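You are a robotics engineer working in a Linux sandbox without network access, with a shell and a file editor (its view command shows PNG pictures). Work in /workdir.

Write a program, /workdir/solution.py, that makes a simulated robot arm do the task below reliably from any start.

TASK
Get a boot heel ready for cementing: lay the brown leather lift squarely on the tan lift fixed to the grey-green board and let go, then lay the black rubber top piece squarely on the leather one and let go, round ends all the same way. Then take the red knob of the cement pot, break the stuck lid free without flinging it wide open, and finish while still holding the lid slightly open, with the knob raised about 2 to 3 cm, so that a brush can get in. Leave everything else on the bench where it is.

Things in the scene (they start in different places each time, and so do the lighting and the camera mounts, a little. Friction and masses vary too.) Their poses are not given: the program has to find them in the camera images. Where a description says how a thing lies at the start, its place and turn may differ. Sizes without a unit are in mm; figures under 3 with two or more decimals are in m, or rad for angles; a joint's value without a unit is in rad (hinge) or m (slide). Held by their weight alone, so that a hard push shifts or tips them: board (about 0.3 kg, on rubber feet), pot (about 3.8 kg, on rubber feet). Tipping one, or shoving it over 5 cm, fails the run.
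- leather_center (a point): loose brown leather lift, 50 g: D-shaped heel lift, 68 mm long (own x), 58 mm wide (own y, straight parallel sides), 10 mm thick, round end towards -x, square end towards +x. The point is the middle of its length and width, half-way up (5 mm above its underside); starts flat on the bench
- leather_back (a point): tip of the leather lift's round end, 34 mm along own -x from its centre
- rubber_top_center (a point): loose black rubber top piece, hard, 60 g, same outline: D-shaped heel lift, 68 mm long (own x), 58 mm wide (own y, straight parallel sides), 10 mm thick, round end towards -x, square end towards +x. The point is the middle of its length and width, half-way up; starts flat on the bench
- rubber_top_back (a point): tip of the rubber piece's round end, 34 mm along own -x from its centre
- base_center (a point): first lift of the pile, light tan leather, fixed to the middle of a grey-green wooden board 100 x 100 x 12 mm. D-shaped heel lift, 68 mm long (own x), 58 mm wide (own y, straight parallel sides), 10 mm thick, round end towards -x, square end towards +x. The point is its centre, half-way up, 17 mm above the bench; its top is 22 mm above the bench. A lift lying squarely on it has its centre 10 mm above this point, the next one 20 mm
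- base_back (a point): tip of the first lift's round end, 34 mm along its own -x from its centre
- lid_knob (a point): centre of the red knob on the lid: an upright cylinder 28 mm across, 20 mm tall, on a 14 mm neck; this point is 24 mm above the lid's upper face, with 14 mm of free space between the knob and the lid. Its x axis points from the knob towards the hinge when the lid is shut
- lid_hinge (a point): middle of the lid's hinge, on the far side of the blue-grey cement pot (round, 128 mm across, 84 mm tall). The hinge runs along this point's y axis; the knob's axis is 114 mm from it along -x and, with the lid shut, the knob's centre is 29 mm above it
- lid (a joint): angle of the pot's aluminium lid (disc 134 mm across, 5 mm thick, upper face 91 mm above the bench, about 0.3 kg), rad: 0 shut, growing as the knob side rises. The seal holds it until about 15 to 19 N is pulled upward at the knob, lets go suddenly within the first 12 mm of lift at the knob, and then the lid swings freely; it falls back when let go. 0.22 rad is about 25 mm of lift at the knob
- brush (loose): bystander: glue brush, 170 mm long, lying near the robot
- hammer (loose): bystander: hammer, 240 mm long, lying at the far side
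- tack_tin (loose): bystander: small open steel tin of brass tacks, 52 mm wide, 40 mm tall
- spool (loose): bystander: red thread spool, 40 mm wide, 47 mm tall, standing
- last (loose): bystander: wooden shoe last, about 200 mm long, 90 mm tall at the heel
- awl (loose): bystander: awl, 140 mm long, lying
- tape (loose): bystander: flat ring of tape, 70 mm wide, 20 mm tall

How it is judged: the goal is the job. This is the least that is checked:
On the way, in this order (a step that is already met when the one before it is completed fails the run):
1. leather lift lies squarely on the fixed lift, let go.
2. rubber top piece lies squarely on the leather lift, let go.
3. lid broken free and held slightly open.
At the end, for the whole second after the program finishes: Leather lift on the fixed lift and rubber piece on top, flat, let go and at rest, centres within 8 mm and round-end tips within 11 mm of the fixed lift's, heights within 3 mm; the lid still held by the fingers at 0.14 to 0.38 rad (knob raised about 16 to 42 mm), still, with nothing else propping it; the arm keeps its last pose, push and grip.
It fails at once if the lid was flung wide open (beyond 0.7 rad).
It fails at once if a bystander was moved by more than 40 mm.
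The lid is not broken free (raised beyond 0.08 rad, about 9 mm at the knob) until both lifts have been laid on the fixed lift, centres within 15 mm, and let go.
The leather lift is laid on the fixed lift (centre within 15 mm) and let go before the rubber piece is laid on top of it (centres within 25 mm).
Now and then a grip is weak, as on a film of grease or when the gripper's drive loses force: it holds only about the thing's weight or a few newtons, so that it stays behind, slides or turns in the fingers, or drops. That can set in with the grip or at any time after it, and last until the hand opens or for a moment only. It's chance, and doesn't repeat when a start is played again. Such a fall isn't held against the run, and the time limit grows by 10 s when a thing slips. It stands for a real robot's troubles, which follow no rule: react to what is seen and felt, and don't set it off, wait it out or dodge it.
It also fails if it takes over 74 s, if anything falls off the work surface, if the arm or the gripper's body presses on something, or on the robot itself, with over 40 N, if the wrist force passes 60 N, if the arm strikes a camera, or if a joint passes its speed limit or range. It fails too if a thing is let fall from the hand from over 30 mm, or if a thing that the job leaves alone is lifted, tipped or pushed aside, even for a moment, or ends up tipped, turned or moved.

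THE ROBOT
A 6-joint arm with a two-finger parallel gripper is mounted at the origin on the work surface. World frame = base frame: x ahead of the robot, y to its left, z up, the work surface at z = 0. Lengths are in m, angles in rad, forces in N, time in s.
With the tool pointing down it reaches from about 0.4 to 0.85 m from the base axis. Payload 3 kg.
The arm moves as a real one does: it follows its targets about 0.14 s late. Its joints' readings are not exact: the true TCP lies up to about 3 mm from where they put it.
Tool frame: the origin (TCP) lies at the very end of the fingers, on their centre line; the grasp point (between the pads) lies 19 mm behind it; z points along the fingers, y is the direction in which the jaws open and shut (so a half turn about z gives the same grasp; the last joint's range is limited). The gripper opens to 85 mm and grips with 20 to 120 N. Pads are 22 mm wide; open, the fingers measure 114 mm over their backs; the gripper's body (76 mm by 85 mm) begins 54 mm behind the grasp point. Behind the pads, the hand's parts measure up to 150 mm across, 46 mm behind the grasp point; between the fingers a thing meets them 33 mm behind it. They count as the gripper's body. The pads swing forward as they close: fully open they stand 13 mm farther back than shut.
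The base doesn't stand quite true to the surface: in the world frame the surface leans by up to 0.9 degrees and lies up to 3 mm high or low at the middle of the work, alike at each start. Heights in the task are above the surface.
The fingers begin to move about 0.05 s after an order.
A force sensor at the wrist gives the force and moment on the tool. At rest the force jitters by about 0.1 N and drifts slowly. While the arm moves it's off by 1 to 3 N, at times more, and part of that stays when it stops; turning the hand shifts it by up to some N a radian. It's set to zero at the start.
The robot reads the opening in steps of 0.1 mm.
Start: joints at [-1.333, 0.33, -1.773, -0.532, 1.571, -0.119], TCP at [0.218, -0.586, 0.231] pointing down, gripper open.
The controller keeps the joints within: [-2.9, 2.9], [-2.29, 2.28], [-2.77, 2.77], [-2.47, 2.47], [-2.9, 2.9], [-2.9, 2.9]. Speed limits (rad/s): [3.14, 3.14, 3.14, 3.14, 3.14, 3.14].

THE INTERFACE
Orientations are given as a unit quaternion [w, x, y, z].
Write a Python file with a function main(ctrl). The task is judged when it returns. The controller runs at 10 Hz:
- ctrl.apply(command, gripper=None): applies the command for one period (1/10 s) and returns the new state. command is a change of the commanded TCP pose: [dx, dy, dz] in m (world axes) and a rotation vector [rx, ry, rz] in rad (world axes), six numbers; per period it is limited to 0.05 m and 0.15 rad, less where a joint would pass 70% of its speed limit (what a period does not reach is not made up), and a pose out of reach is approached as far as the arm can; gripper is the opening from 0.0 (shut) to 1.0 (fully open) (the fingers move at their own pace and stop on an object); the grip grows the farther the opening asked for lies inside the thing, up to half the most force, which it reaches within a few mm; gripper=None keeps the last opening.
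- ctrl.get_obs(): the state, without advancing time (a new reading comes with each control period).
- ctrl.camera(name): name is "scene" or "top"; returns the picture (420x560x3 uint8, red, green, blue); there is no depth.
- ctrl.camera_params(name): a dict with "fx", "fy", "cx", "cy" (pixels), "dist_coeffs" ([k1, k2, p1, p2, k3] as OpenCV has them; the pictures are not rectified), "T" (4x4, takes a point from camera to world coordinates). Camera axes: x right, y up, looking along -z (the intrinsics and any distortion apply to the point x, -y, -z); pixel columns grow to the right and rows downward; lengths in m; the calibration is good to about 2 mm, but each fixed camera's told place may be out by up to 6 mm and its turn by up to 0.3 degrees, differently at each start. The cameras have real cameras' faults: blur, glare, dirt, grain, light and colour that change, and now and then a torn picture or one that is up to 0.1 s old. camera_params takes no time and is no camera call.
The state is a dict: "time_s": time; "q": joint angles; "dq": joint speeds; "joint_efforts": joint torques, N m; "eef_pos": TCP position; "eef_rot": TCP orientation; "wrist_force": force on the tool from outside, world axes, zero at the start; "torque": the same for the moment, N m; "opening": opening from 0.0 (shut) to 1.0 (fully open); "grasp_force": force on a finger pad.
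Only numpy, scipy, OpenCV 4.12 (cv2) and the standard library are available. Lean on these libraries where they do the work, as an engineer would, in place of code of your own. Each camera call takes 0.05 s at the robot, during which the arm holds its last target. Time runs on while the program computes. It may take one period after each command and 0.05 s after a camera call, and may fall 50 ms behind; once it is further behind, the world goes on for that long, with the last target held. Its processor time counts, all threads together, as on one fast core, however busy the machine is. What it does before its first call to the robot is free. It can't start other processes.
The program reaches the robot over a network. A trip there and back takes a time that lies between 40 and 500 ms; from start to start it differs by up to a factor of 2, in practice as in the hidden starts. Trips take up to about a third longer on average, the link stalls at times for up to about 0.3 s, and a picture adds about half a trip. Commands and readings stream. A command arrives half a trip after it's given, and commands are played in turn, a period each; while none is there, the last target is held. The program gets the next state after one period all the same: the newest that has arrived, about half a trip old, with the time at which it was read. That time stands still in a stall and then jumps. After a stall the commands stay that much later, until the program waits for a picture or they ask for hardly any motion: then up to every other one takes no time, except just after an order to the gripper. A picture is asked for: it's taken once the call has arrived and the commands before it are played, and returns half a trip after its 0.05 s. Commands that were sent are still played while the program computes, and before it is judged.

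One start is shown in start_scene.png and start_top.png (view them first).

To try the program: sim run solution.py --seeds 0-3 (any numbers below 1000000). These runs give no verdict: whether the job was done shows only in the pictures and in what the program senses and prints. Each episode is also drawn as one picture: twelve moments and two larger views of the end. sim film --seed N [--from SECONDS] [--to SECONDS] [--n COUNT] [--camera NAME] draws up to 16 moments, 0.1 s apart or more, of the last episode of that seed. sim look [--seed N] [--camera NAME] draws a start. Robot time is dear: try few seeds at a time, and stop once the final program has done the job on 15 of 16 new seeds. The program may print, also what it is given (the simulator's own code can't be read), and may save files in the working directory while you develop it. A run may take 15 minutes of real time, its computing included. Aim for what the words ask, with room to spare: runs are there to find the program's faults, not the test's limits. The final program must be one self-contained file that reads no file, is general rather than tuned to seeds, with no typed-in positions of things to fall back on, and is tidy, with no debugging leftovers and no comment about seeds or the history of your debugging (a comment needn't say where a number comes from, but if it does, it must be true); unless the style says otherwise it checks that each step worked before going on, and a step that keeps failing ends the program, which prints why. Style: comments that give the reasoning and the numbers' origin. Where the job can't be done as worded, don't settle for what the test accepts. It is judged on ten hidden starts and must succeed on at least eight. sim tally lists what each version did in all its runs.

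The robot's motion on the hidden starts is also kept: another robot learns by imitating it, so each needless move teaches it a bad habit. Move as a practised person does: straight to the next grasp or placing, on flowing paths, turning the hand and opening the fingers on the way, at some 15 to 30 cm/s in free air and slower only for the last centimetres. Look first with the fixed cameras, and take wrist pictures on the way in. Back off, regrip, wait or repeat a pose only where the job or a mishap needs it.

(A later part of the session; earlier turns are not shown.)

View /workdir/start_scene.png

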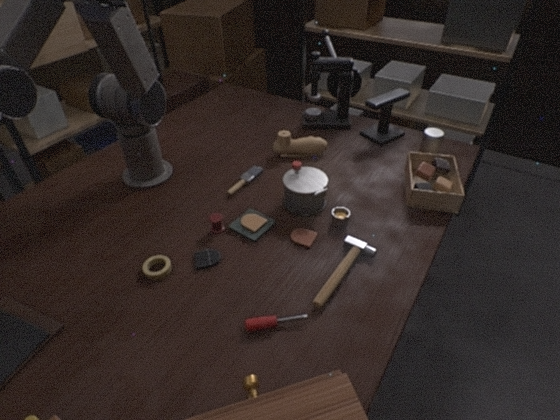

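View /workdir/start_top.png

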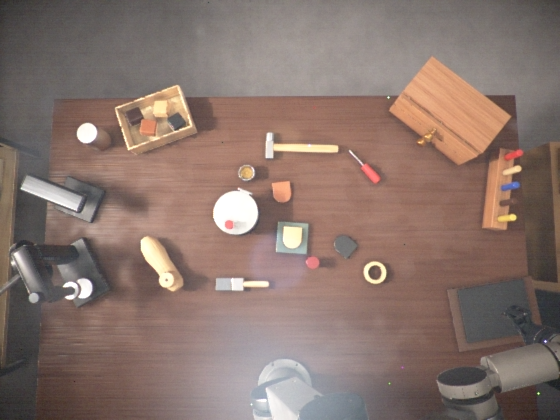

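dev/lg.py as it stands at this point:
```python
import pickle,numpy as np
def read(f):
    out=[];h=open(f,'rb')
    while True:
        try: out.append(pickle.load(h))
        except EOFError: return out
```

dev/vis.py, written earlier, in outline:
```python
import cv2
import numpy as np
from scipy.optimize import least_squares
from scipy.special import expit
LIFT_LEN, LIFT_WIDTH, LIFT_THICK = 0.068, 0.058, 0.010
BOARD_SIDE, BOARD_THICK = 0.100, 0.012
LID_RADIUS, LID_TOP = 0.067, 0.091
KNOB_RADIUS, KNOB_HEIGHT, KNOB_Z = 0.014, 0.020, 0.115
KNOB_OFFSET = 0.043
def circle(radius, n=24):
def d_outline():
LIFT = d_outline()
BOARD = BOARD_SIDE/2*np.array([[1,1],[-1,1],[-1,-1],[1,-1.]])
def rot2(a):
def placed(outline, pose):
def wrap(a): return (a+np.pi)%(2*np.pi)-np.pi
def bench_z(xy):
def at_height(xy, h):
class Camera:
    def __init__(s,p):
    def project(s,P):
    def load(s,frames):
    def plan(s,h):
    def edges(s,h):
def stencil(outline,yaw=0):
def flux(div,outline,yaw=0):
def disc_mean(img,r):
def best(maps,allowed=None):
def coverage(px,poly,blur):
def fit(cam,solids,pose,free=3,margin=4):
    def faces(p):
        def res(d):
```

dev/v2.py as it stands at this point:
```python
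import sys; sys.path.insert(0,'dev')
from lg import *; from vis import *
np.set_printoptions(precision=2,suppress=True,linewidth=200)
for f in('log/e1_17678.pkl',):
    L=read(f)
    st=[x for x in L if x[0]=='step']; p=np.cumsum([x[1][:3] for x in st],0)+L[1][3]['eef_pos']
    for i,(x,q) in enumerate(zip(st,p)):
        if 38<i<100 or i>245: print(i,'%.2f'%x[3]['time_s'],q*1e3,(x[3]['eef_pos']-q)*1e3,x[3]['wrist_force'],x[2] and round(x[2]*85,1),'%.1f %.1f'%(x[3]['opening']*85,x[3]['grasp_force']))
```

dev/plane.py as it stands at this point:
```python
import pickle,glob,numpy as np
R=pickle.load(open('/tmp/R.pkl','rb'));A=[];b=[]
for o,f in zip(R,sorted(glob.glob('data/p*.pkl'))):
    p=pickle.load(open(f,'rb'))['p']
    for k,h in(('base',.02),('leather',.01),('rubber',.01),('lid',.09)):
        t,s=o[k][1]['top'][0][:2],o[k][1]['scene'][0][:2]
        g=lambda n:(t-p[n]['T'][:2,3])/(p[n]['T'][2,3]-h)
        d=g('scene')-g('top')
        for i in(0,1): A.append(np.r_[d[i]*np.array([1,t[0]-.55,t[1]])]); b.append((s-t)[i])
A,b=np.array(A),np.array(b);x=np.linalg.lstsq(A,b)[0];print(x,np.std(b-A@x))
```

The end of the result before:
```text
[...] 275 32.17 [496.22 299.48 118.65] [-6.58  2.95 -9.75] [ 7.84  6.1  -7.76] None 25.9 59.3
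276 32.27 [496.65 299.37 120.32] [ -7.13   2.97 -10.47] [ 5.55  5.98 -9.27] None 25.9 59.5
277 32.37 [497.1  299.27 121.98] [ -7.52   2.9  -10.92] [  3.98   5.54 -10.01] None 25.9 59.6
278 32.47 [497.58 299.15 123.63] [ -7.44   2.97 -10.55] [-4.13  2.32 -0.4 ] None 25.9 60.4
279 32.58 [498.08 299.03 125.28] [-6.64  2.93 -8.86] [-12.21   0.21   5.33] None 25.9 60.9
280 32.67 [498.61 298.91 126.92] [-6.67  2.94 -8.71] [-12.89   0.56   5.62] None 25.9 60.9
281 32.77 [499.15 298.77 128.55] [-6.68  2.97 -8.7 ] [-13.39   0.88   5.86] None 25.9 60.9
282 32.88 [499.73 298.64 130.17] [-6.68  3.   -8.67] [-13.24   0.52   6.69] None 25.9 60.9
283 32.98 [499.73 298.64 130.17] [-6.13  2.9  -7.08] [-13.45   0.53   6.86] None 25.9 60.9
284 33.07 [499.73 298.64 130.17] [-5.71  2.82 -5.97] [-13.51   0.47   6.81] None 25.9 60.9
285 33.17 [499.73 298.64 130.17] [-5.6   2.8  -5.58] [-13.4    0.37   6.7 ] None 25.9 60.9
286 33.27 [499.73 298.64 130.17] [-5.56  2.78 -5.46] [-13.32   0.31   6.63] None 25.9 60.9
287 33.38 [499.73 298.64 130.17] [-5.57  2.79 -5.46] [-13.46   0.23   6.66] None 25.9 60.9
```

```bash
cd /workdir; cat > dev/v2.py <<'E'
import sys; sys.path.insert(0,'dev')
from lg import *; from vis import *
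from scipy.spatial.transform import Rotation as Rot
np.set_printoptions(precision=2,suppress=True,linewidth=220)
for f in('log/e1_17678.pkl','log/e1_35183.pkl'):
    L=read(f)
    st=[x for x in L if x[0]=='step']; p=np.cumsum([x[1][:3] for x in st],0)+L[1][3]['eef_pos']
    R=Rot.from_quat(L[1][3]['eef_rot'],scalar_first=True)
    for i,(x,q) in enumerate(zip(st,p)):
        R=Rot.from_rotvec(x[1][3:])*R; o=x[3]
        if i>len(st)-46 and i%2: print(i,(o['eef_pos']-q)*1e3,(Rot.from_quat(o['eef_rot'],scalar_first=True)*R.inv()).as_rotvec()*1e3,o['wrist_force'],o['joint_efforts'],o['q']*57.3)
E
python3 dev/v2.py
```

```text
243 [-0.22  0.13  0.56] [-0.37 -1.09  0.61] [ 0.86  0.91 -0.04] [ 15.12  -9.27   0.54 -13.4   -0.06   1.33] [  24.39   28.12 -118.27  -56.38   90.01   37.83]
245 [-0.23  0.13  0.56] [-0.4  -1.08  0.64] [0.76 1.03 0.05] [ 15.1   -9.22   0.43 -13.43  -0.04   1.34] [  24.39   28.12 -118.27  -56.38   90.01   37.83]
247 [-0.2   0.14  0.6 ] [-0.4  -1.15  0.61] [0.81 1.14 0.  ] [ 15.14  -9.11   0.29 -13.48  -0.07   1.34] [  24.39   28.11 -118.27  -56.38   90.01   37.83]
249 [-0.23  0.14  0.56] [-0.37 -1.06  0.67] [0.88 1.06 0.08] [ 15.07  -9.09   0.15 -13.55  -0.07   1.32] [  24.39   28.12 -118.27  -56.38   90.01   37.83]
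251 [-0.15  0.03  0.6 ] [-0.49 -1.17  0.46] [-2.08 -2.97  2.53] [ 15.07  -9.08   0.08 -13.53  -0.06   1.36] [  24.38   28.11 -118.27  -56.38   90.     37.83]
253 [0.04 0.81 0.34] [-1.48 -0.98  0.11] [-3.92 -9.93 11.07] [ 13.57 -11.3    0.73 -13.9    0.17   1.25] [  24.36   28.11 -118.3   -56.38   89.95   37.83]
255 [0.36 2.45 0.34] [-1.55 -2.67  0.13] [ -3.41 -10.69  20.46] [  5.71 -23.54  -2.88 -10.33   0.44   0.52] [  24.37   28.11 -118.43  -56.59   89.91   37.83]
257 [0.53 4.05 0.31] [-0.89 -4.3   0.1 ] [ 5.62 -7.09 24.96] [ -2.93 -37.64  -8.77  -7.13   0.45  -0.47] [  24.36   28.11 -118.58  -56.84   89.91   37.83]
259 [0.39 4.66 0.22] [-0.22 -5.55  0.11] [13.2  -2.25 27.78] [ -9.84 -49.28 -13.71  -4.65   0.47  -1.48] [  24.36   28.11 -118.72  -57.06   89.91   37.83]
261 [ 0.13  4.65 -0.7 ] [ -2.29 -15.86   1.54] [14.31 -1.04 15.48] [-14.58 -55.58  -9.4    2.93   1.    -1.42] [  24.36   28.07 -118.77  -57.11   89.91   37.75]
263 [-1.48  4.   -1.9 ] [ -3.59 -17.82   2.69] [18.8   9.18 22.36] [-14.82 -49.81  15.18  11.86   1.49  -1.25] [  24.27   27.82 -118.76  -56.47   90.15   37.59]
265 [-2.37  3.69 -2.86] [ -4.72 -16.16   3.31] [18.26  9.15 15.34] [-14.87 -53.95  16.02  10.26   1.49  -1.09] [  24.14   27.59 -118.42  -55.33   90.47   37.42]
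267 [-3.14  3.41 -3.87] [ -5.76 -13.24   3.69] [16.93  8.57 10.15] [-15.19 -57.77  19.31   8.63   1.49  -0.96] [  23.99   27.37 -118.    -54.05   90.83   37.24]
269 [-3.93  3.2  -4.85] [ -6.67 -10.79   3.97] [15.01  8.28  4.8 ] [-15.59 -61.14  22.49   7.16   1.41  -0.96] [  23.85   27.17 -117.58  -52.82   91.18   37.08]
271 [-4.68  3.02 -5.8 ] [-7.55 -8.49  4.18] [13.03  7.97 -0.25] [-16.05 -64.57  25.77   5.89   1.36  -0.96] [  23.71   26.98 -117.16  -51.61   91.53   36.92]
273 [-5.69  3.09 -8.38] [-11.95 -22.73   3.03] [10.06  7.45 -1.23] [-16.57 -66.7   29.02   5.92   1.32  -1.49] [  23.53   26.73 -116.54  -50.     92.     36.79]
275 [-6.58  2.95 -9.75] [-13.64 -22.95   4.03] [ 7.84  6.1  -7.76] [-16.74 -70.4   32.9    4.15   1.29  -1.22] [  23.15   26.29 -115.2   -46.8    92.9    36.3 ]
277 [ -7.52   2.9  -10.92] [-15.05 -21.91   4.31] [  3.98   5.54 -10.01] [-17.26 -72.5   36.5    2.93   1.29  -1.31] [  22.76   25.92 -113.73  -43.46   93.82   35.82]
279 [-6.64  2.93 -8.86] [-12.2  -21.63   4.25] [-12.21   0.21   5.33] [-19.95 -65.18  38.92   1.81   0.78  -1.34] [  22.23   25.42 -111.86  -39.69   94.91   35.17]
281 [-6.68  2.97 -8.7 ] [-11.86 -21.56   4.09] [-13.39   0.88   5.86] [-20.48 -66.03  39.89   1.73   0.71  -1.37] [  21.8    25.21 -110.1   -36.27   95.85   34.62]
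283 [-6.13  2.9  -7.08] [-8.49 -6.96  4.1 ] [-13.45   0.53   6.86] [-20.11 -65.93  39.31   1.09   0.74  -1.33] [  21.39   25.13 -108.26  -32.87   96.74   34.05]
285 [-5.6   2.8  -5.58] [-5.41  5.66  4.02] [-13.4    0.37   6.7 ] [-20.12 -66.02  39.19   0.7    0.67  -1.26] [  21.2    25.12 -107.43  -31.39   97.13   33.79]
287 [-5.57  2.79 -5.46] [-5.14  6.85  4.04] [-13.46   0.23   6.66] [-20.15 -66.04  39.37   0.8    0.7   -1.26] [  21.19   25.12 -107.36  -31.26   97.16   33.77]
289 [-0.05  0.1   0.6 ] [-0.37 -1.32  0.31] [ -3.77 -10.     7.12] [ 15.17   2.82  -2.99 -13.6   -0.09   1.33] [  11.27   15.18 -143.87  -69.04   89.99    4.41]
291 [-0.08  0.85  0.6 ] [-3.98 -2.06  0.29] [ -5.88 -15.    11.92] [  9.49   1.16  -4.47 -13.83   1.33   0.91] [  11.27   15.18 -143.87  -69.05   89.77    4.42]
293 [-0.29  2.6   0.77] [-4.53 -3.34  0.29] [ -2.26 -13.86  11.07] [ -3.71  -2.98  -4.68 -11.3    1.65  -0.46] [  11.27   15.18 -143.92  -69.16   89.73    4.42]
295 [-0.61  3.91  0.68] [-5.25 -3.58  1.38] [  0.28 -10.56   9.66] [-11.93  -7.89  -5.88 -10.73   1.98  -1.2 ] [  11.21   15.18 -143.98  -69.23   89.69    4.29]
297 [-1.17  3.82  0.04] [-5.25 -1.68  2.33] [-0.46 -3.09  1.48] [-14.78 -12.41  -3.71 -11.74   2.    -1.29] [  11.02   15.18 -144.08  -69.23   89.71    4.05]
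299 [-1.34  3.26 -0.38] [1.12 0.8  3.47] [-8.76  4.88  8.49] [-19.29 -25.03  -4.35 -11.27  -0.01  -1.24] [  10.72   15.18 -144.16  -69.23   90.09    3.68]
301 [-1.1   2.07 -0.36] [2.86 1.04 3.17] [-17.37   5.78  21.54] [-19.   -24.59  -4.21 -11.29  -0.39  -1.19] [  10.66   15.18 -144.16  -69.23   90.19    3.64]
303 [-0.93  0.81 -0.34] [2.94 0.99 3.11] [-17.72   5.69  22.35] [ -9.89 -21.86  -1.66 -10.76  -0.44  -0.3 ] [  10.66   15.18 -144.15  -69.23   90.2     3.64]
305 [-0.93  0.17 -0.91] [ 3.5  -3.97  3.17] [-17.7    5.67  22.4 ] [ -0.2  -19.02   1.44 -10.02  -0.4    0.84] [  10.66   15.18 -144.15  -69.23   90.19    3.64]
307 [-1.53  0.05 -2.09] [  4.24 -11.35   3.08] [ 1.16  9.01 18.74] [  0.37 -42.89  19.56   8.37  -0.24   1.27] [  10.66   15.05 -144.1   -68.91   90.19    3.65]
309 [-2.12 -0.1  -3.03] [ 3.14 -9.52  2.97] [8.08 7.7  4.6 ] [ -0.82 -48.44  20.62   6.1    0.03   1.19] [  10.66   14.54 -143.55  -67.16   90.19    3.65]
311 [-2.94 -0.29 -3.94] [ 1.9  -7.07  2.99] [10.24  3.73 -3.51] [ -2.03 -52.2   23.82   4.5    0.27   1.08] [  10.66   14.01 -143.    -65.35   90.18    3.64]
313 [-3.13 -0.32 -4.19] [ 1.11 -6.64  3.  ] [10.5   2.6  -4.71] [ -3.27 -52.47  24.27   4.48   0.58   0.91] [  10.66   13.5  -142.39  -63.63   90.18    3.64]
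315 [-3.49 -0.37 -4.61] [ 0.35 -6.18  3.03] [ 9.43  1.6  -6.58] [ -4.42 -53.55  26.13   3.82   0.82   0.74] [  10.66   13.03 -141.82  -61.98   90.18    3.64]
317 [-4.07 -0.47 -6.09] [  0.63 -14.73   2.99] [ 8.57  0.79 -9.58] [ -5.64 -55.3   28.24   3.63   1.12   0.58] [  10.66   12.56 -141.18  -60.21   90.17    3.64]
319 [-4.88 -0.59 -7.84] [  0.13 -22.66   3.02] [  7.08  -0.18 -12.48] [ -8.9  -57.32  31.53   3.45   1.64   0.17] [  10.65   11.76 -139.87  -56.83   90.17    3.64]
321 [-4.98 -0.55 -8.06] [ -0.5  -25.34   2.61] [-1.28 -4.61 -1.26] [-12.22 -53.22  32.94   3.59   1.93  -0.21] [  10.63   10.81 -138.    -52.44   90.22    3.65]
323 [-5.14 -0.52 -8.1 ] [ -2.38 -25.84   2.84] [-5.02 -7.19  2.21] [-15.62 -51.97  34.46   3.34   2.67  -0.73] [  10.63   10.05 -135.93  -47.9    90.22    3.64]
325 [-5.4  -0.45 -8.33] [ -2.48 -25.27   1.77] [-7.4  -8.35  4.02] [-13.83 -51.86  36.13   2.94   2.49  -1.23] [  10.58    9.54 -133.79  -43.5    90.33    3.64]
327 [-5.62 -0.46 -8.63] [ -2.13 -26.07   1.84] [-9.87 -8.02  5.42] [-14.19 -51.62  37.39   2.59   2.42  -1.14] [  10.52    9.25 -131.69  -39.44   90.44    3.57]
329 [-4.65 -0.29 -5.75] [-5.39  1.52  1.83] [-11.08  -7.94   6.31] [-14.26 -51.52  36.15   0.8    2.36  -1.18] [  10.47    9.14 -129.63  -35.68   90.53    3.5 ]
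331 [-4.48 -0.25 -5.18] [-6.01  6.64  1.9 ] [-10.78  -8.14   6.15] [-14.31 -51.77  37.04   1.33   2.35  -1.15] [  10.46    9.12 -129.24  -34.98   90.54    3.49]
```

```bash
cd /workdir; cat > dev/v3.py <<'E'
import sys; sys.path.insert(0,'dev')
from lg import *; from vis import *
np.set_printoptions(precision=2,suppress=True,linewidth=200)
rows=[]
for f in('log/e1_35183.pkl','log/e1_17678.pkl'):
    L=read(f); cams={n:Camera(p) for n,p in L[0][1].items()}
    ims=[x for x in L if x[0]=='im'][4:]
    for n,off in(('scene',0),('top',2)):
        r=[]
        for i in(0,1,4,8):
            x=ims[3*i+off]; im=x[2].astype('f4')
            if n=='scene': im=(im+ims[3*i+1][2])/2
            P=x[3]['eef_pos']
            u,v=cams[n].project(P+[0,0,.28]).round().astype(int); v=max(v,30)
            c=im[v-30:v+30,u-40:u+40,::-1]; c=np.clip((c-c.min())/(np.percentile(c,99)-c.min()),0,1)**.8*255
            c=cv2.resize(c.astype('u1'),None,fx=5,fy=5,interpolation=cv2.INTER_CUBIC)
            for h in(.26,.28,.30,.32,.34):
                q=(cams[n].project(P+[0,0,h])-[u-40,v-30]+.5)*5; cv2.circle(c,tuple(q.astype(int)),2,(0,0,255) if h!=.3 else (0,255,0),-1)
            r.append(c)
        rows.append(cv2.hconcat(r))
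cv2.imwrite('/tmp/h.png',cv2.vconcat(rows))
E
python3 dev/v3.py
```

View /tmp/h.png

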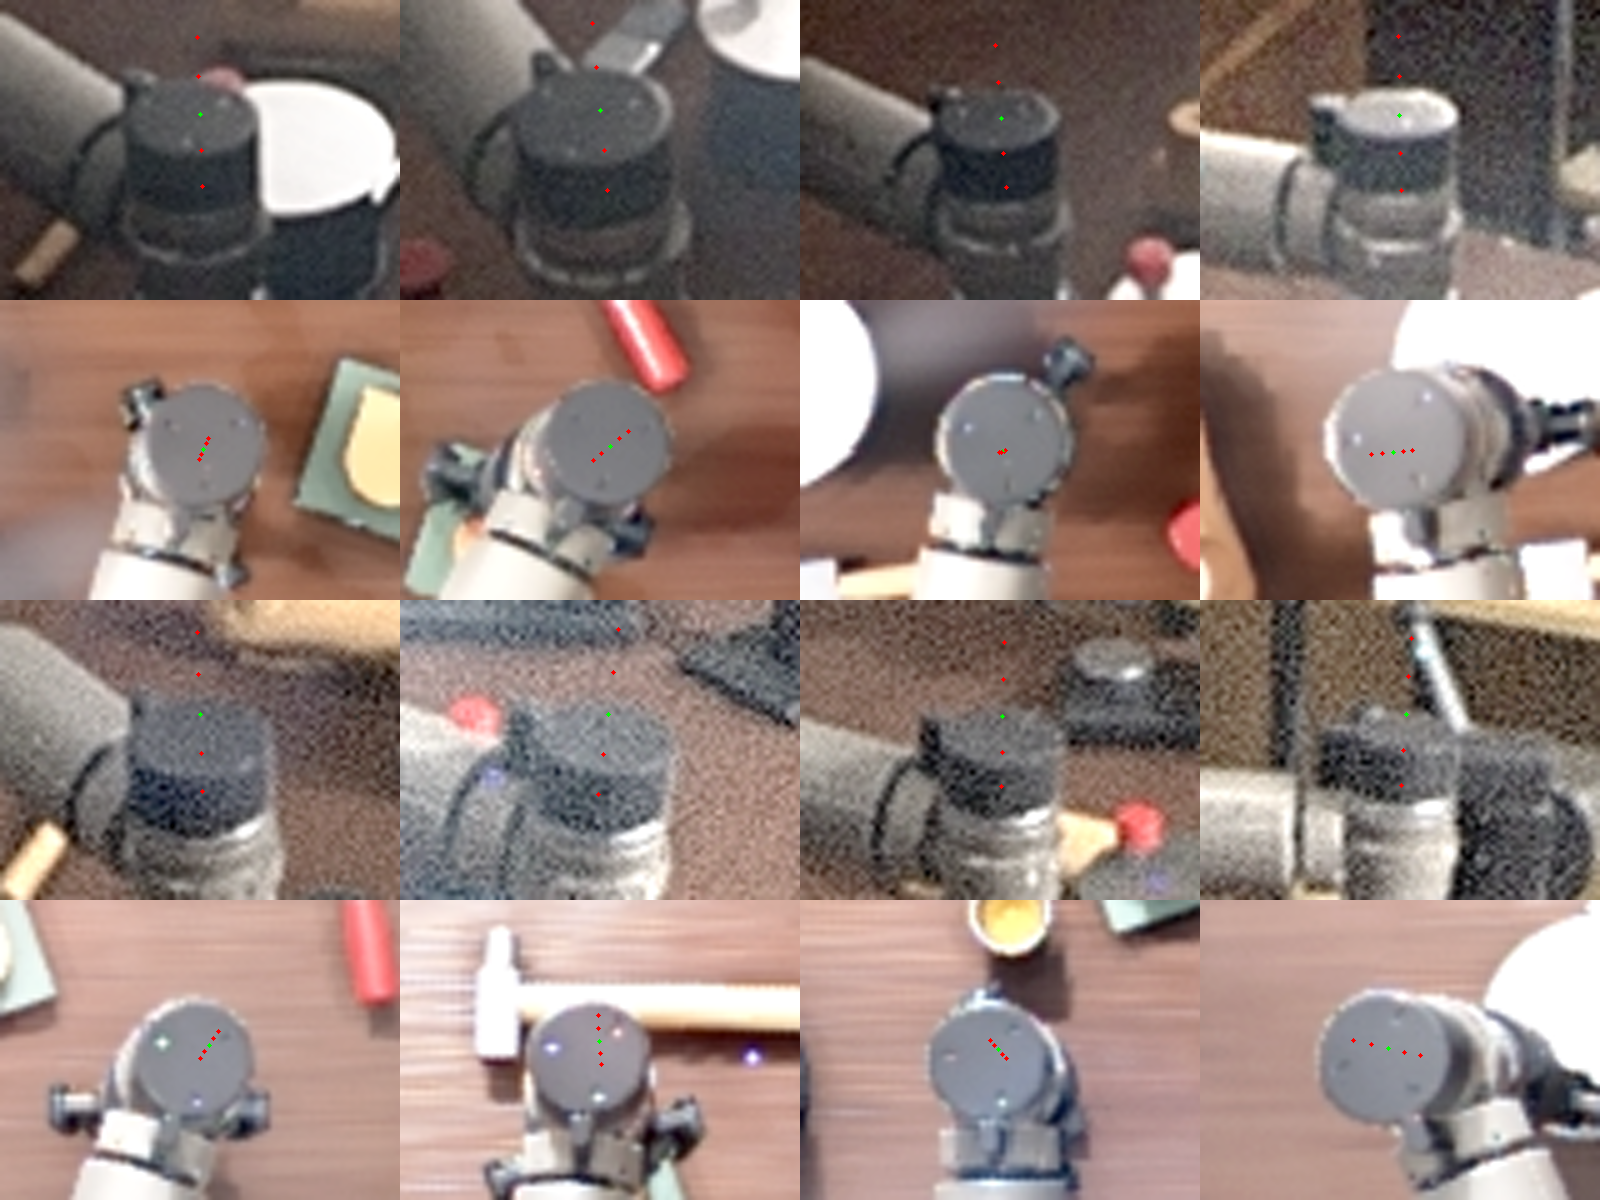

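```bash
cd /workdir; cat > dev/part_vision.py <<'E'
import itertools
from collections import namedtuple

import cv2
import numpy as np
from scipy.optimize import least_squares, linprog
from scipy.spatial.transform import Rotation
from scipy.special import expit

cv2.setNumThreads(1)  # all threads' time is charged, so more of them gain nothing

# ------------------------------------------------------------------ sizes (m)
# From the task's description.
LIFT_LENGTH, LIFT_WIDTH, LIFT_THICK = 0.068, 0.058, 0.010
BOARD_SIDE, BOARD_TOP, BASE_TOP = 0.100, 0.012, 0.022
POT_RADIUS, LID_RADIUS, LID_TOP, LID_THICK = 0.064, 0.067, 0.091, 0.005
KNOB_RADIUS, KNOB_TALL, KNOB_HEIGHT = 0.014, 0.020, 0.115
HINGE_BACK, HINGE_DOWN = 0.114, 0.029  # the hinge as seen from the knob's centre
JAW_MAX = 0.085
# Measured in the cameras' pictures.
KNOB_OFF_CENTRE = 0.0435  # from the lid's centre
CAP_RADIUS, CAP_ABOVE_TCP = 0.029, 0.295  # round grey cap on top of the wrist


class Failure(Exception):
    """A step that cannot be brought off; its text says why."""


# ------------------------------------------------------------------- geometry
def bench_z(xy):
    """Height of the bench, which leans alike at each start (measured by touch)."""
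    return -0.002 * (xy[..., 0] - 0.55) + 0.013 * xy[..., 1]


def above_bench(xy, height):
    """World points that lie `height` above the bench at xy."""
    xy = np.asarray(xy, float)
    return np.concatenate([xy, (bench_z(xy) + height)[..., None]], axis=-1)


def heading(angle):
    return np.stack([np.cos(angle), np.sin(angle)], axis=-1)


def wrap(angle):
    return (angle + np.pi) % (2 * np.pi) - np.pi


def placed(points, pose):
    """Points of a thing's own frame, for the thing at pose = (x, y, yaw)."""
    c, s = heading(pose[2])
    return np.asarray(points) @ [[c, s], [-s, c]] + pose[:2]


def circle(radius, corners=24):
    return radius * heading(np.linspace(0, 2 * np.pi, corners, endpoint=False))


def rectangle(length, width):
    return np.array([[1, 1], [-1, 1], [-1, -1], [1, -1]]) * [length / 2, width / 2]


def inside(points, outline):
    """How far each point lies inside a convex outline (negative: outside)."""
    corners = cv2.convexHull(np.float32(outline))[:, 0].astype(float)
    sides = np.roll(corners, -1, axis=0) - corners
    normals = sides[:, ::-1] * [-1, 1] / np.linalg.norm(sides, axis=1, keepdims=True)
    return (points @ normals.T - np.sum(corners * normals, axis=1)).min(axis=-1)


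BOARD = rectangle(BOARD_SIDE, BOARD_SIDE)
LIFT = np.vstack([
    rectangle(LIFT_LENGTH, LIFT_WIDTH)[[3, 0]],
    LIFT_WIDTH / 2 * heading(np.linspace(0.5, 1.5, 13) * np.pi)
    - [(LIFT_LENGTH - LIFT_WIDTH) / 2, 0]])


def prism(outline, bottom, top):
    """An upright solid as two convex patches: its silhouette, then its upper face."""
    face = above_bench(outline, top)
    return [np.vstack([above_bench(outline, bottom), face]), face]


def board_patches(pose):
    return (prism(placed(BOARD, pose), 0, BOARD_TOP)
            + prism(placed(LIFT, pose), BOARD_TOP, BASE_TOP))


def pot_patches(centre):
    return [prism(circle(POT_RADIUS) + centre[:2], 0, LID_TOP - LID_THICK)[0],
            prism(circle(LID_RADIUS, 32) + centre[:2], LID_TOP - LID_THICK, LID_TOP)[0]]


def knob_patch(centre):
    return prism(circle(KNOB_RADIUS, 16) + centre[:2],
                 KNOB_HEIGHT - KNOB_TALL / 2, KNOB_HEIGHT + KNOB_TALL / 2)[0]


# --------------------------------------------------------------------- vision
CELL = 0.003  # plan views have about the top camera's own resolution
# The part of the bench that the arm can work on with the tool pointing down.
PLAN = np.stack(np.meshgrid(np.arange(0.27, 0.87, CELL), np.arange(-0.45, 0.48, CELL),
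                            indexing="ij"), axis=-1)
YAWS = np.arange(24) * np.pi / 12  # 15 degree steps move a lift's corners by 2 cells at most

# How a thing differs from what lies around it, as weights on the channels
# (lightness, red over green, green over blue). The bench is red-brown. The top camera
# often clips the leather's red, so only the scene camera is asked for that.
CONTRAST = {
    "board": {"top": (0, -1, 0), "scene": (0, -1, 0)},
    "base": {"top": (0.5, 0.2, 0.3), "scene": (0.4, 0.3, 0.3)},
    "leather": {"top": (0.5, 0, 0.5), "scene": (0.35, 0.3, 0.35)},
    "rubber": {"top": (-0.35, -0.5, -0.15), "scene": (-0.3, -0.55, -0.15)},
    "lid": {"top": (0.5, -0.5, 0), "scene": (0.5, -0.5, 0)},
    "knob": {"top": (-0.2, 0.8, 0), "scene": (0, 1, 0)},
}


class Camera:
    """A fixed camera: its latest picture, undistorted, and its pose as best known."""

    def __init__(self, name, params):
        self.name = name
        self.matrix = np.array([[params["fx"], 0, params["cx"]],
                                [0, params["fy"], params["cy"]], [0, 0, 1]])
        self.undistortion = cv2.initUndistortRectifyMap(
            self.matrix, np.asarray(params["dist_coeffs"]), None, self.matrix,
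            (560, 420), cv2.CV_32FC1)
        self.told = np.asarray(params["T"])
        self.picture = None
        self.correct(np.zeros(6))

    def correct(self, error):
        """Take the camera to be off its told pose by a shift and a rotation vector."""
        self.position = self.told[:3, 3] + error[:3]
        axes = cv2.Rodrigues(np.array(error[3:]))[0] @ self.told[:3, :3] * [1, -1, -1]
        self.projection = self.matrix @ axes.T

    def project(self, points):
        rays = (points - self.position) @ self.projection.T
        return rays[..., :2] / rays[..., 2:]

    def develop(self, frames):
        """Average frames against grain. In logarithms exposure and shadow change only
        the lightness, not the two colour channels; adding 20 tames the darkest grain."""
        mean = cv2.remap(np.mean(frames, axis=0, dtype=np.float32), *self.undistortion,
                         cv2.INTER_CUBIC, borderMode=cv2.BORDER_REPLICATE)
        red, green, blue = cv2.split(np.log(np.maximum(mean, 0) + 20))
        self.picture = cv2.merge([(red + green + blue) / 3, red - green, green - blue])

    def sample(self, points):
        """The picture's channels at a grid of world points."""
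        return cv2.remap(self.picture, np.float32(self.project(points)), None,
                         cv2.INTER_LINEAR, borderMode=cv2.BORDER_REPLICATE)

    def edges(self, grid, height):
        """Plan view of edges at a height: (convergence, strength) for each channel.
        Gradients are scaled to about 1 once they stand out from the grain, so that a
        whole faint outline counts for more than a glaring piece of one."""
        plan = cv2.GaussianBlur(self.sample(above_bench(grid, height)), (0, 0), 1.0)
        across, down = cv2.Sobel(plan, -1, 1, 0), cv2.Sobel(plan, -1, 0, 1)
        size = np.sqrt(across ** 2 + down ** 2)
        grain = np.median(size[::3, ::3], axis=(0, 1))
        scale = np.sqrt(size ** 2 + (3 * grain) ** 2 + 1e-4)
        convergence = -(cv2.Sobel(across / scale, -1, 1, 0, ksize=1)
                        + cv2.Sobel(down / scale, -1, 0, 1, ksize=1)) / 2
        return convergence, size / scale


def stencil(outline, cell=CELL):
    """A filled outline as a smooth-edged filter kernel."""
    reach = int(np.linalg.norm(outline, axis=1).max() / cell) + 2
    cells = np.moveaxis(np.mgrid[-reach:reach + 1, -reach:reach + 1], 0, -1)
    return np.float32(np.clip(inside(cells, outline / cell) + 0.5, 0, 1))


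def outline_match(convergence, camera, thing, outline, yaws=(0,)):
    """For each yaw and place, the share of the outline that has the thing's contrast.
    By the divergence theorem that is one filter over the outline's area."""
    wanted = convergence @ np.float32(CONTRAST[thing][camera.name])
    cells_round = cv2.arcLength(np.float32(outline), True) / CELL
    return np.array([cv2.filter2D(wanted, -1, stencil(placed(outline, [0, 0, yaw])))
                     for yaw in yaws]) / cells_round


def best_match(grid, matches, allowed=True):
    """Where the cameras' matches are best together: (score, {camera: (x, y, yaw)}).
    Uncorrected cameras disagree by up to 15 mm, so each may differ by 2 cells."""
    peaks = [match.max(axis=0) for match in matches.values()]
    joint = np.mean([0.9 * cv2.dilate(p, np.ones((5, 5))) + 0.1 * p for p in peaks], axis=0)
    joint = np.where(allowed, joint, -1)
    row, col = np.unravel_index(joint.argmax(), joint.shape)
    near = np.s_[max(row - 3, 0):row + 4, max(col - 3, 0):col + 4]
    local = {camera: np.array([m[near].ravel() for m in match])
             for camera, match in matches.items()}
    turn = np.argmax(sum(m.max(axis=1) for m in local.values()))
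    return joint[row, col], {camera: np.r_[grid[near].reshape(-1, 2)[m[turn].argmax()], YAWS[turn]]
                             for camera, m in local.items()}


class Patchwork:
    """Explains a piece of a picture as convex patches, each of one unknown colour and
    drawn over the ones before, on a background that shades evenly."""

    def __init__(self, camera, region, margin, hidden=()):
        """Uses the pixels up to `margin` round the patches `region`, less `hidden`."""
        self.camera = camera
        mask = cv2.dilate(self.paint(region),
                          cv2.getStructuringElement(cv2.MORPH_ELLIPSE, (2 * margin + 1,) * 2))
        rows, cols = np.nonzero(mask > self.paint(hidden))
        self.pixels = np.c_[cols, rows].astype(float)
        self.colours = camera.picture[rows, cols] - camera.picture[rows, cols].mean(axis=0)
        self.shading = np.c_[np.ones(len(rows)),
                             (self.pixels - self.pixels.mean(axis=0)) / self.pixels.std(axis=0)]

    def paint(self, patches):
        mask = np.zeros(self.camera.picture.shape[:2], np.uint8)
        for patch in patches:
            cv2.fillConvexPoly(mask, cv2.convexHull(np.int32(self.camera.project(patch) + 0.5)), 1)
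        return mask

    def misfit(self, patches, swell=0.0):
        """What is left of each pixel's colour once the best colours are taken away.
        `swell` (pixels) grows the patches, as blur and bloom do to bright things."""
        bare, shares = np.ones(len(self.pixels)), []
        for patch in reversed(patches):
            cover = expit(2 * (inside(self.pixels, self.camera.project(patch)) + swell))
            shares.append(bare * cover)
            bare = bare * (1 - cover)
        basis = np.column_stack(shares + [bare[:, None] * self.shading])
        normal = basis.T @ basis + 0.01 * np.eye(basis.shape[1])  # a patch may be hidden
        return self.colours - basis @ np.linalg.solve(normal, basis.T @ self.colours)

    @staticmethod
    def scatter(misfit):
        return np.cov(misfit.T) + 1e-5 * np.eye(3)

    def cost(self, patches):
        """Log of the colour scatter left unexplained: the lower, the likelier."""
        return np.linalg.slogdet(self.scatter(self.misfit(patches)))[1]


def refine(camera, draw, pose, region=None, margin=4):
    """Fit pose = (x, y) or (x, y, yaw) so that the patches draw(pose) explain the
    picture, to a fraction of a pixel. Weighing the channels by their own misfit
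    discounts shadows; the second pass discounts pixels of neighbouring things too."""
    units = np.array([0.001, 0.001, 0.03])[:len(pose)]  # each moves an edge by about 1 mm
    swell = 0.0
    for second_pass in (False, True):
        work = Patchwork(camera, (region or draw)(pose), margin)
        misfit = work.misfit(draw(pose), swell)
        whiten = np.linalg.cholesky(np.linalg.inv(work.scatter(misfit)))
        trust = (1 + second_pass * np.sum((misfit @ whiten) ** 2, axis=1) / 9) ** -0.5

        def residuals(x):  # counted from 10, as the solver's trial steps are relative
            left = work.misfit(draw(pose + (x[1:] - 10) * units), swell + (x[0] - 10) / 3)
            return (left @ whiten * trust[:, None]).ravel()

        x = least_squares(residuals, np.full(len(pose) + 1, 10.0), method="lm",
                          diff_step=0.002, xtol=0.002, ftol=1e-3, max_nfev=40).x - 10
        pose, swell = pose + x[1:] * units, np.clip(swell + x[0] / 3, -1, 1)
    return pose


def find_wrist_cap(camera, expected):
    """The pixel at the centre of the wrist's cap, or None if its rim is not clear."""
    cell, reach = 0.001, 52  # the cap, plus 6 mm + 0.3 degrees of camera error, plus a rim
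    offsets = np.moveaxis(np.mgrid[-reach:reach + 1, -reach:reach + 1], 0, -1) * cell

    def view(xy):
        return camera.sample(expected + np.dstack([xy, np.zeros(xy.shape[:2])]))

    # Roughly: the place where a disc of the cap's plain colour ends all round.
    plan = cv2.GaussianBlur(view(offsets), (0, 0), 1.5)
    core = np.linalg.norm(offsets, axis=-1) < CAP_RADIUS / 2
    colour = np.median(plan[core], axis=0)
    unlike = np.linalg.norm(plan - colour, axis=-1)
    unlike = np.minimum(unlike / (3 * np.median(unlike[core]) + 0.05), 1)
    disc, wider = (stencil(circle(CAP_RADIUS + more), cell) for more in (0, 0.004))
    within = cv2.filter2D(unlike, -1, disc)
    score = ((cv2.filter2D(unlike, -1, wider) - within) / (wider.sum() - disc.sum())
             - 3 * within / disc.sum())
    centre = offsets[core][score[core].argmax()]
    # Exactly: a circle through the steepest change of colour along each of 60 rays.
    rays, radii = circle(1.0, 60), CAP_RADIUS + np.linspace(-0.004, 0.004, 33)
    profiles = np.linalg.norm(view(centre + rays[:, None] * radii[:, None]) - colour, axis=-1)
    slopes = np.gradient(cv2.GaussianBlur(profiles, (0, 0), sigmaX=3, sigmaY=0.7), axis=1)
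    rim = centre + rays * radii[slopes.argmax(axis=1), None]
    fit = least_squares(lambda c: np.linalg.norm(rim - c[:2], axis=1) - c[2],
                        np.r_[centre, CAP_RADIUS], loss="cauchy", f_scale=0.0005,
                        x_scale=0.001, gtol=None)
    print('cap', np.round(fit.x*1e3,1), np.mean(np.abs(fit.fun) < 0.001).round(2), centre*1e3)
    if np.mean(np.abs(fit.fun) < 0.001) < 0.5:
        return None
    return camera.project(expected + [*fit.x[:2], 0])
E
cat > dev/v4.py <<'E'
import sys,glob,time; sys.path.insert(0,'dev')
from lg import *; from part_vision import *
np.set_printoptions(precision=1,suppress=True,linewidth=200)
for f in('log/e1_35183.pkl','log/e1_17678.pkl'):
    L=read(f); c=Camera('top',L[0][1]['top']); print(c.position*1e3)
    for x in [x for x in L if x[0]=='im' and x[1]=='top'][2:]:
        c.develop([x[2]]); o=x[3]; P=o['eef_pos']-Rotation.from_quat(o['eef_rot'],scalar_first=True).apply([0,0,CAP_ABOVE_TCP])
        print(P*1e3,end=' '); t=time.time(); find_wrist_cap(c,P)
print(time.time()-t)
R=pickle.load(open('/tmp/R.pkl','rb')); D=[]
for o,f in zip(R,sorted(glob.glob('data/p*.pkl'))):
    d=pickle.load(open(f,'rb')); cams={n:Camera(n,d['p'][n]) for n in('top','scene')}; P={}
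    t=time.time()
    for n,c in cams.items():
        c.develop([im for m,im in d['im'] if m==n]); s=lambda k:o[k][1][n][0]
        lid=refine(c,pot_patches,s('lid')[:2]+.002)
        P[n]=[refine(c,board_patches,s('base')+[.002,.002,.1])]+[refine(c,lambda p:prism(placed(LIFT,p),0,.01),s(k)+[.002,.002,.1]) for k in('leather','rubber')]+[np.r_[lid,0],np.r_[refine(c,lambda p:pot_patches(lid)+[knob_patch(p)],s('knob')[:2],lambda p:[knob_patch(p)],3),0]]
    df=(np.array(P['scene'])-P['top'])*[1e3,1e3,57.3]; df[1:,:2]-=df[0,:2]; df[4]-=df[3]; D.append(df.ravel())
    print('%.2f'%(time.time()-t),*df,[round(float(np.linalg.norm(P[n][3]-P[n][4]))*1e3,1) for n in P])
print(np.mean(D,0),np.std(D,0),sep='\n')
E
OMP_NUM_THREADS=1 python3 dev/v4.py
```

```text
[ 435.2  -27.5 1226.9]
[557.5 -80.4 294.1] cap [ 4.7 -1.  29.3] 0.65 [3. 1.]
[ 594.9 -220.7  328.5] cap [ 3.1  0.5 29.7] 0.68 [2. 2.]
[ 594.8 -220.7  317.3] cap [ 3.6  0.5 29.6] 0.58 [2. 1.]
[ 594.8 -220.7  315. ] cap [ 3.8 -1.  29.7] 0.57 [2. 0.]
[422.8   6.9 295.3] cap [ 5.2 -3.2 30.4] 0.73 [ 5. -2.]
[ 595.2 -220.9  339.2] cap [ 3.   0.7 29.9] 0.68 [2. 2.]
[ 594.7 -220.7  327.3] cap [ 2.8  0.9 29.4] 0.67 [1. 2.]
[ 594.6 -220.6  324.7] cap [ 3.1  0.3 29.7] 0.65 [2. 2.]
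[416.5 158.3 399.3] cap [ 6.7 -2.3 28.7] 0.72 [ 4. -2.]
[486.4 164.6 410.2] cap [ 3.2 -1.1 28. ] 0.63 [ 3. -1.]
[ 417.7  -17.3 1248.1]
[ 577.3 -129.8  293.5] cap [-5.6  8.8 28.2] 0.75 [-5.  9.]
[705.3  -4.4 331.1] cap [-5.4  7.7 29.8] 0.53 [-4.  8.]
[705.3  -4.4 320.1] cap [-4.6  7.7 30.4] 0.53 [-4.  8.]
[705.2  -3.7 317.6] cap [-4.9  7.5 30.3] 0.55 [-4.  8.]
[523.4  78.3 296. ] cap [-3.6  6.7 29.8] 0.63 [-5.  7.]
[705.3  -4.3 341.1] cap [-6.2  5.7 28.7] 0.62 [-4.  7.]
[705.1  -4.3 329.8] cap [-5.7  6.3 28.8] 0.58 [-3.  7.]
[705.2  -4.3 327.1] cap [-5.7  6.2 28.8] 0.57 [-3.  7.]
[495.  305.4 400.9] cap [-2.7  2.6 28.8] 0.62 [-2.  3.]
[560.5 287.7 411.8] cap [-2.4  2.5 29.2] 0.77 [0. 2.]
0.012095928192138672
0.38 [-10.    1.8  -0.2] [-1.1  2.7  0.6] [-1.4  4.  -0.4] [-3.8  9.3  0. ] [-4.2  2.2  0. ] [43.4, 47.4]
0.33 [ 6.4 -9.4 -0.2] [ 0.9 -0.6  1. ] [ 0.2 -2.1 -1.2] [ 2.1 -0.8  0. ] [-2.8  6.7  0. ] [43.7, 48.6]
0.33 [-1.5  2.8 -0.1] [ 1.3  0.8 -0.3] [ 2.8 -1.7 -0.6] [ 0.3 -3.   0. ] [-6.4 12.5  0. ] [45.0, 48.8]
0.30 [-8.9  3.5  0.4] [ 1.1 -0.9  0.5] [ 4.  -2.2 -4.7] [-0.6  2.9  0. ] [-3.4  2.3  0. ] [43.5, 46.1]
0.32 [-4.6  4.6  0.1] [ 3.  -1.4  0.6] [ 4.  -3.8 -4.3] [-1.3  4.7  0. ] [-6.1  7.4  0. ] [45.2, 47.3]
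0.35 [ 1.3 -4.   0.8] [-1.6  1.9  0. ] [0.9 1.4 1.1] [-2.6  1.7  0. ] [-2.1  8.3  0. ] [46.1, 46.6]
0.34 [ 1.7  4.3 -0.3] [-0.7  0.6  1.4] [-2.4  2.6 -3.4] [-1.9  1.3  0. ] [-4.4  5.   0. ] [42.3, 45.4]
0.34 [ 8.5 -3.8 -0.1] [ 1.4  2.  -0.4] [-0.3  1.7  0.2] [ 0.8 -0.1  0. ] [-0.  -1.7  0. ] [42.8, 42.3]
0.34 [-2.5  3.7 -0.6] [0.3 1.8 0.6] [ 2.5 -3.2 -1.6] [2.5 5.4 0. ] [-4.4  4.9  0. ] [43.8, 47.2]
0.38 [-9.6 -0.1  0.3] [-1.5  2.3  0.7] [0.2 2.7 1. ] [-2.8  7.   0. ] [-3.9  4.9  0. ] [43.3, 47.8]
0.32 [2.1 4.2 0.4] [0.1 1.2 1.3] [ 1.4  1.6 -1.5] [-1.5  5.5  0. ] [-5.3  5.8  0. ] [43.3, 48.6]
0.32 [ 1.9 -3.7  0.4] [ 0.2 -0.4 -2.1] [1.8 2.1 5. ] [2.3 0.2 0. ] [-3.9  8.4  0. ] [44.2, 48.5]
0.36 [ 5.3 -7.7  0.6] [-1.2  0.1 -1. ] [ 0.3 -1.5  3. ] [-1.5 -2.6  0. ] [0.4 4.  0. ] [44.3, 44.1]
0.32 [-5.2 -3.   0.1] [-1.6  1.1  0.4] [-0.5 -2.  -0.1] [ 1.9 -1.2  0. ] [-3.8  7.3  0. ] [44.2, 48.7]
0.39 [-1.2  0.6  0.1] [-1.   0.1  1.6] [ 0.7  0.1 -3.4] [-0.6  2.   0. ] [-2.2  9.3  0. ] [45.0, 46.0]
0.32 [ 1.8 -2.7  0.3] [-1.4  0.1  1. ] [-0.6 -2.8 -1. ] [0.1 1.4 0. ] [-2.6  6.7  0. ] [45.5, 46.2]
0.39 [8.8 6.8 0.7] [-1.4  1.1 -0.8] [ 0.3 -2.6  1.6] [-0.4  0.4  0. ] [-3.2  7.9  0. ] [44.6, 45.4]
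0.35 [ 8.2 -7.   0.7] [ 0.7 -1.5 -0.2] [ 1.9 -0.2  0. ] [-2.7  1.5  0. ] [ 5.6 -8.2  0. ] [43.2, 43.5]
0.34 [ 4.9 -1.7  0.9] [-0.6 -1.  -0.8] [ 0.9 -2.7 -0.5] [-0.7 -1.3  0. ] [0.7 9.1 0. ] [45.9, 47.0]
0.35 [-9.3 -2.6 -0. ] [-2.4 -1.9  0.2] [ 0.5 -2.1  2.3] [-1.2  3.6  0. ] [0.5 1.1 0. ] [44.1, 43.4]
0.35 [3.  1.1 0.4] [-0.6  1.5  1.9] [ 0.5 -2.6 -2.1] [ 1.3 -0.2  0. ] [-3.2  5.9  0. ] [45.9, 44.2]
0.36 [-8.9 -4.6  0.6] [ -7.2   3.5 -13.1] [ 4.  -1.9  2.3] [6.3 4.4 0. ] [-13.1  13.    0. ] [42.9, 59.2]
0.35 [-2.2  3.7  0.5] [-0.4  0.6  0.7] [ 0.6  0.8 -0.3] [-2.9  1.8  0. ] [-2.1  5.6  0. ] [41.6, 44.2]
0.35 [-1.6  6.1 -0. ] [ 0.2  0.4 -0.3] [ 1.5 -0.8 -0.5] [-1.5  2.2  0. ] [-4.   4.8  0. ] [43.7, 46.5]
[-0.5 -0.3  0.2 -0.6  0.6 -0.3  1.  -0.6 -0.4 -0.3  1.9  0.  -3.1  5.6  0. ]
[5.9 4.5 0.4 1.8 1.4 2.8 1.6 2.2 2.3 2.2 3.  0.  3.3 4.3 0. ]
```

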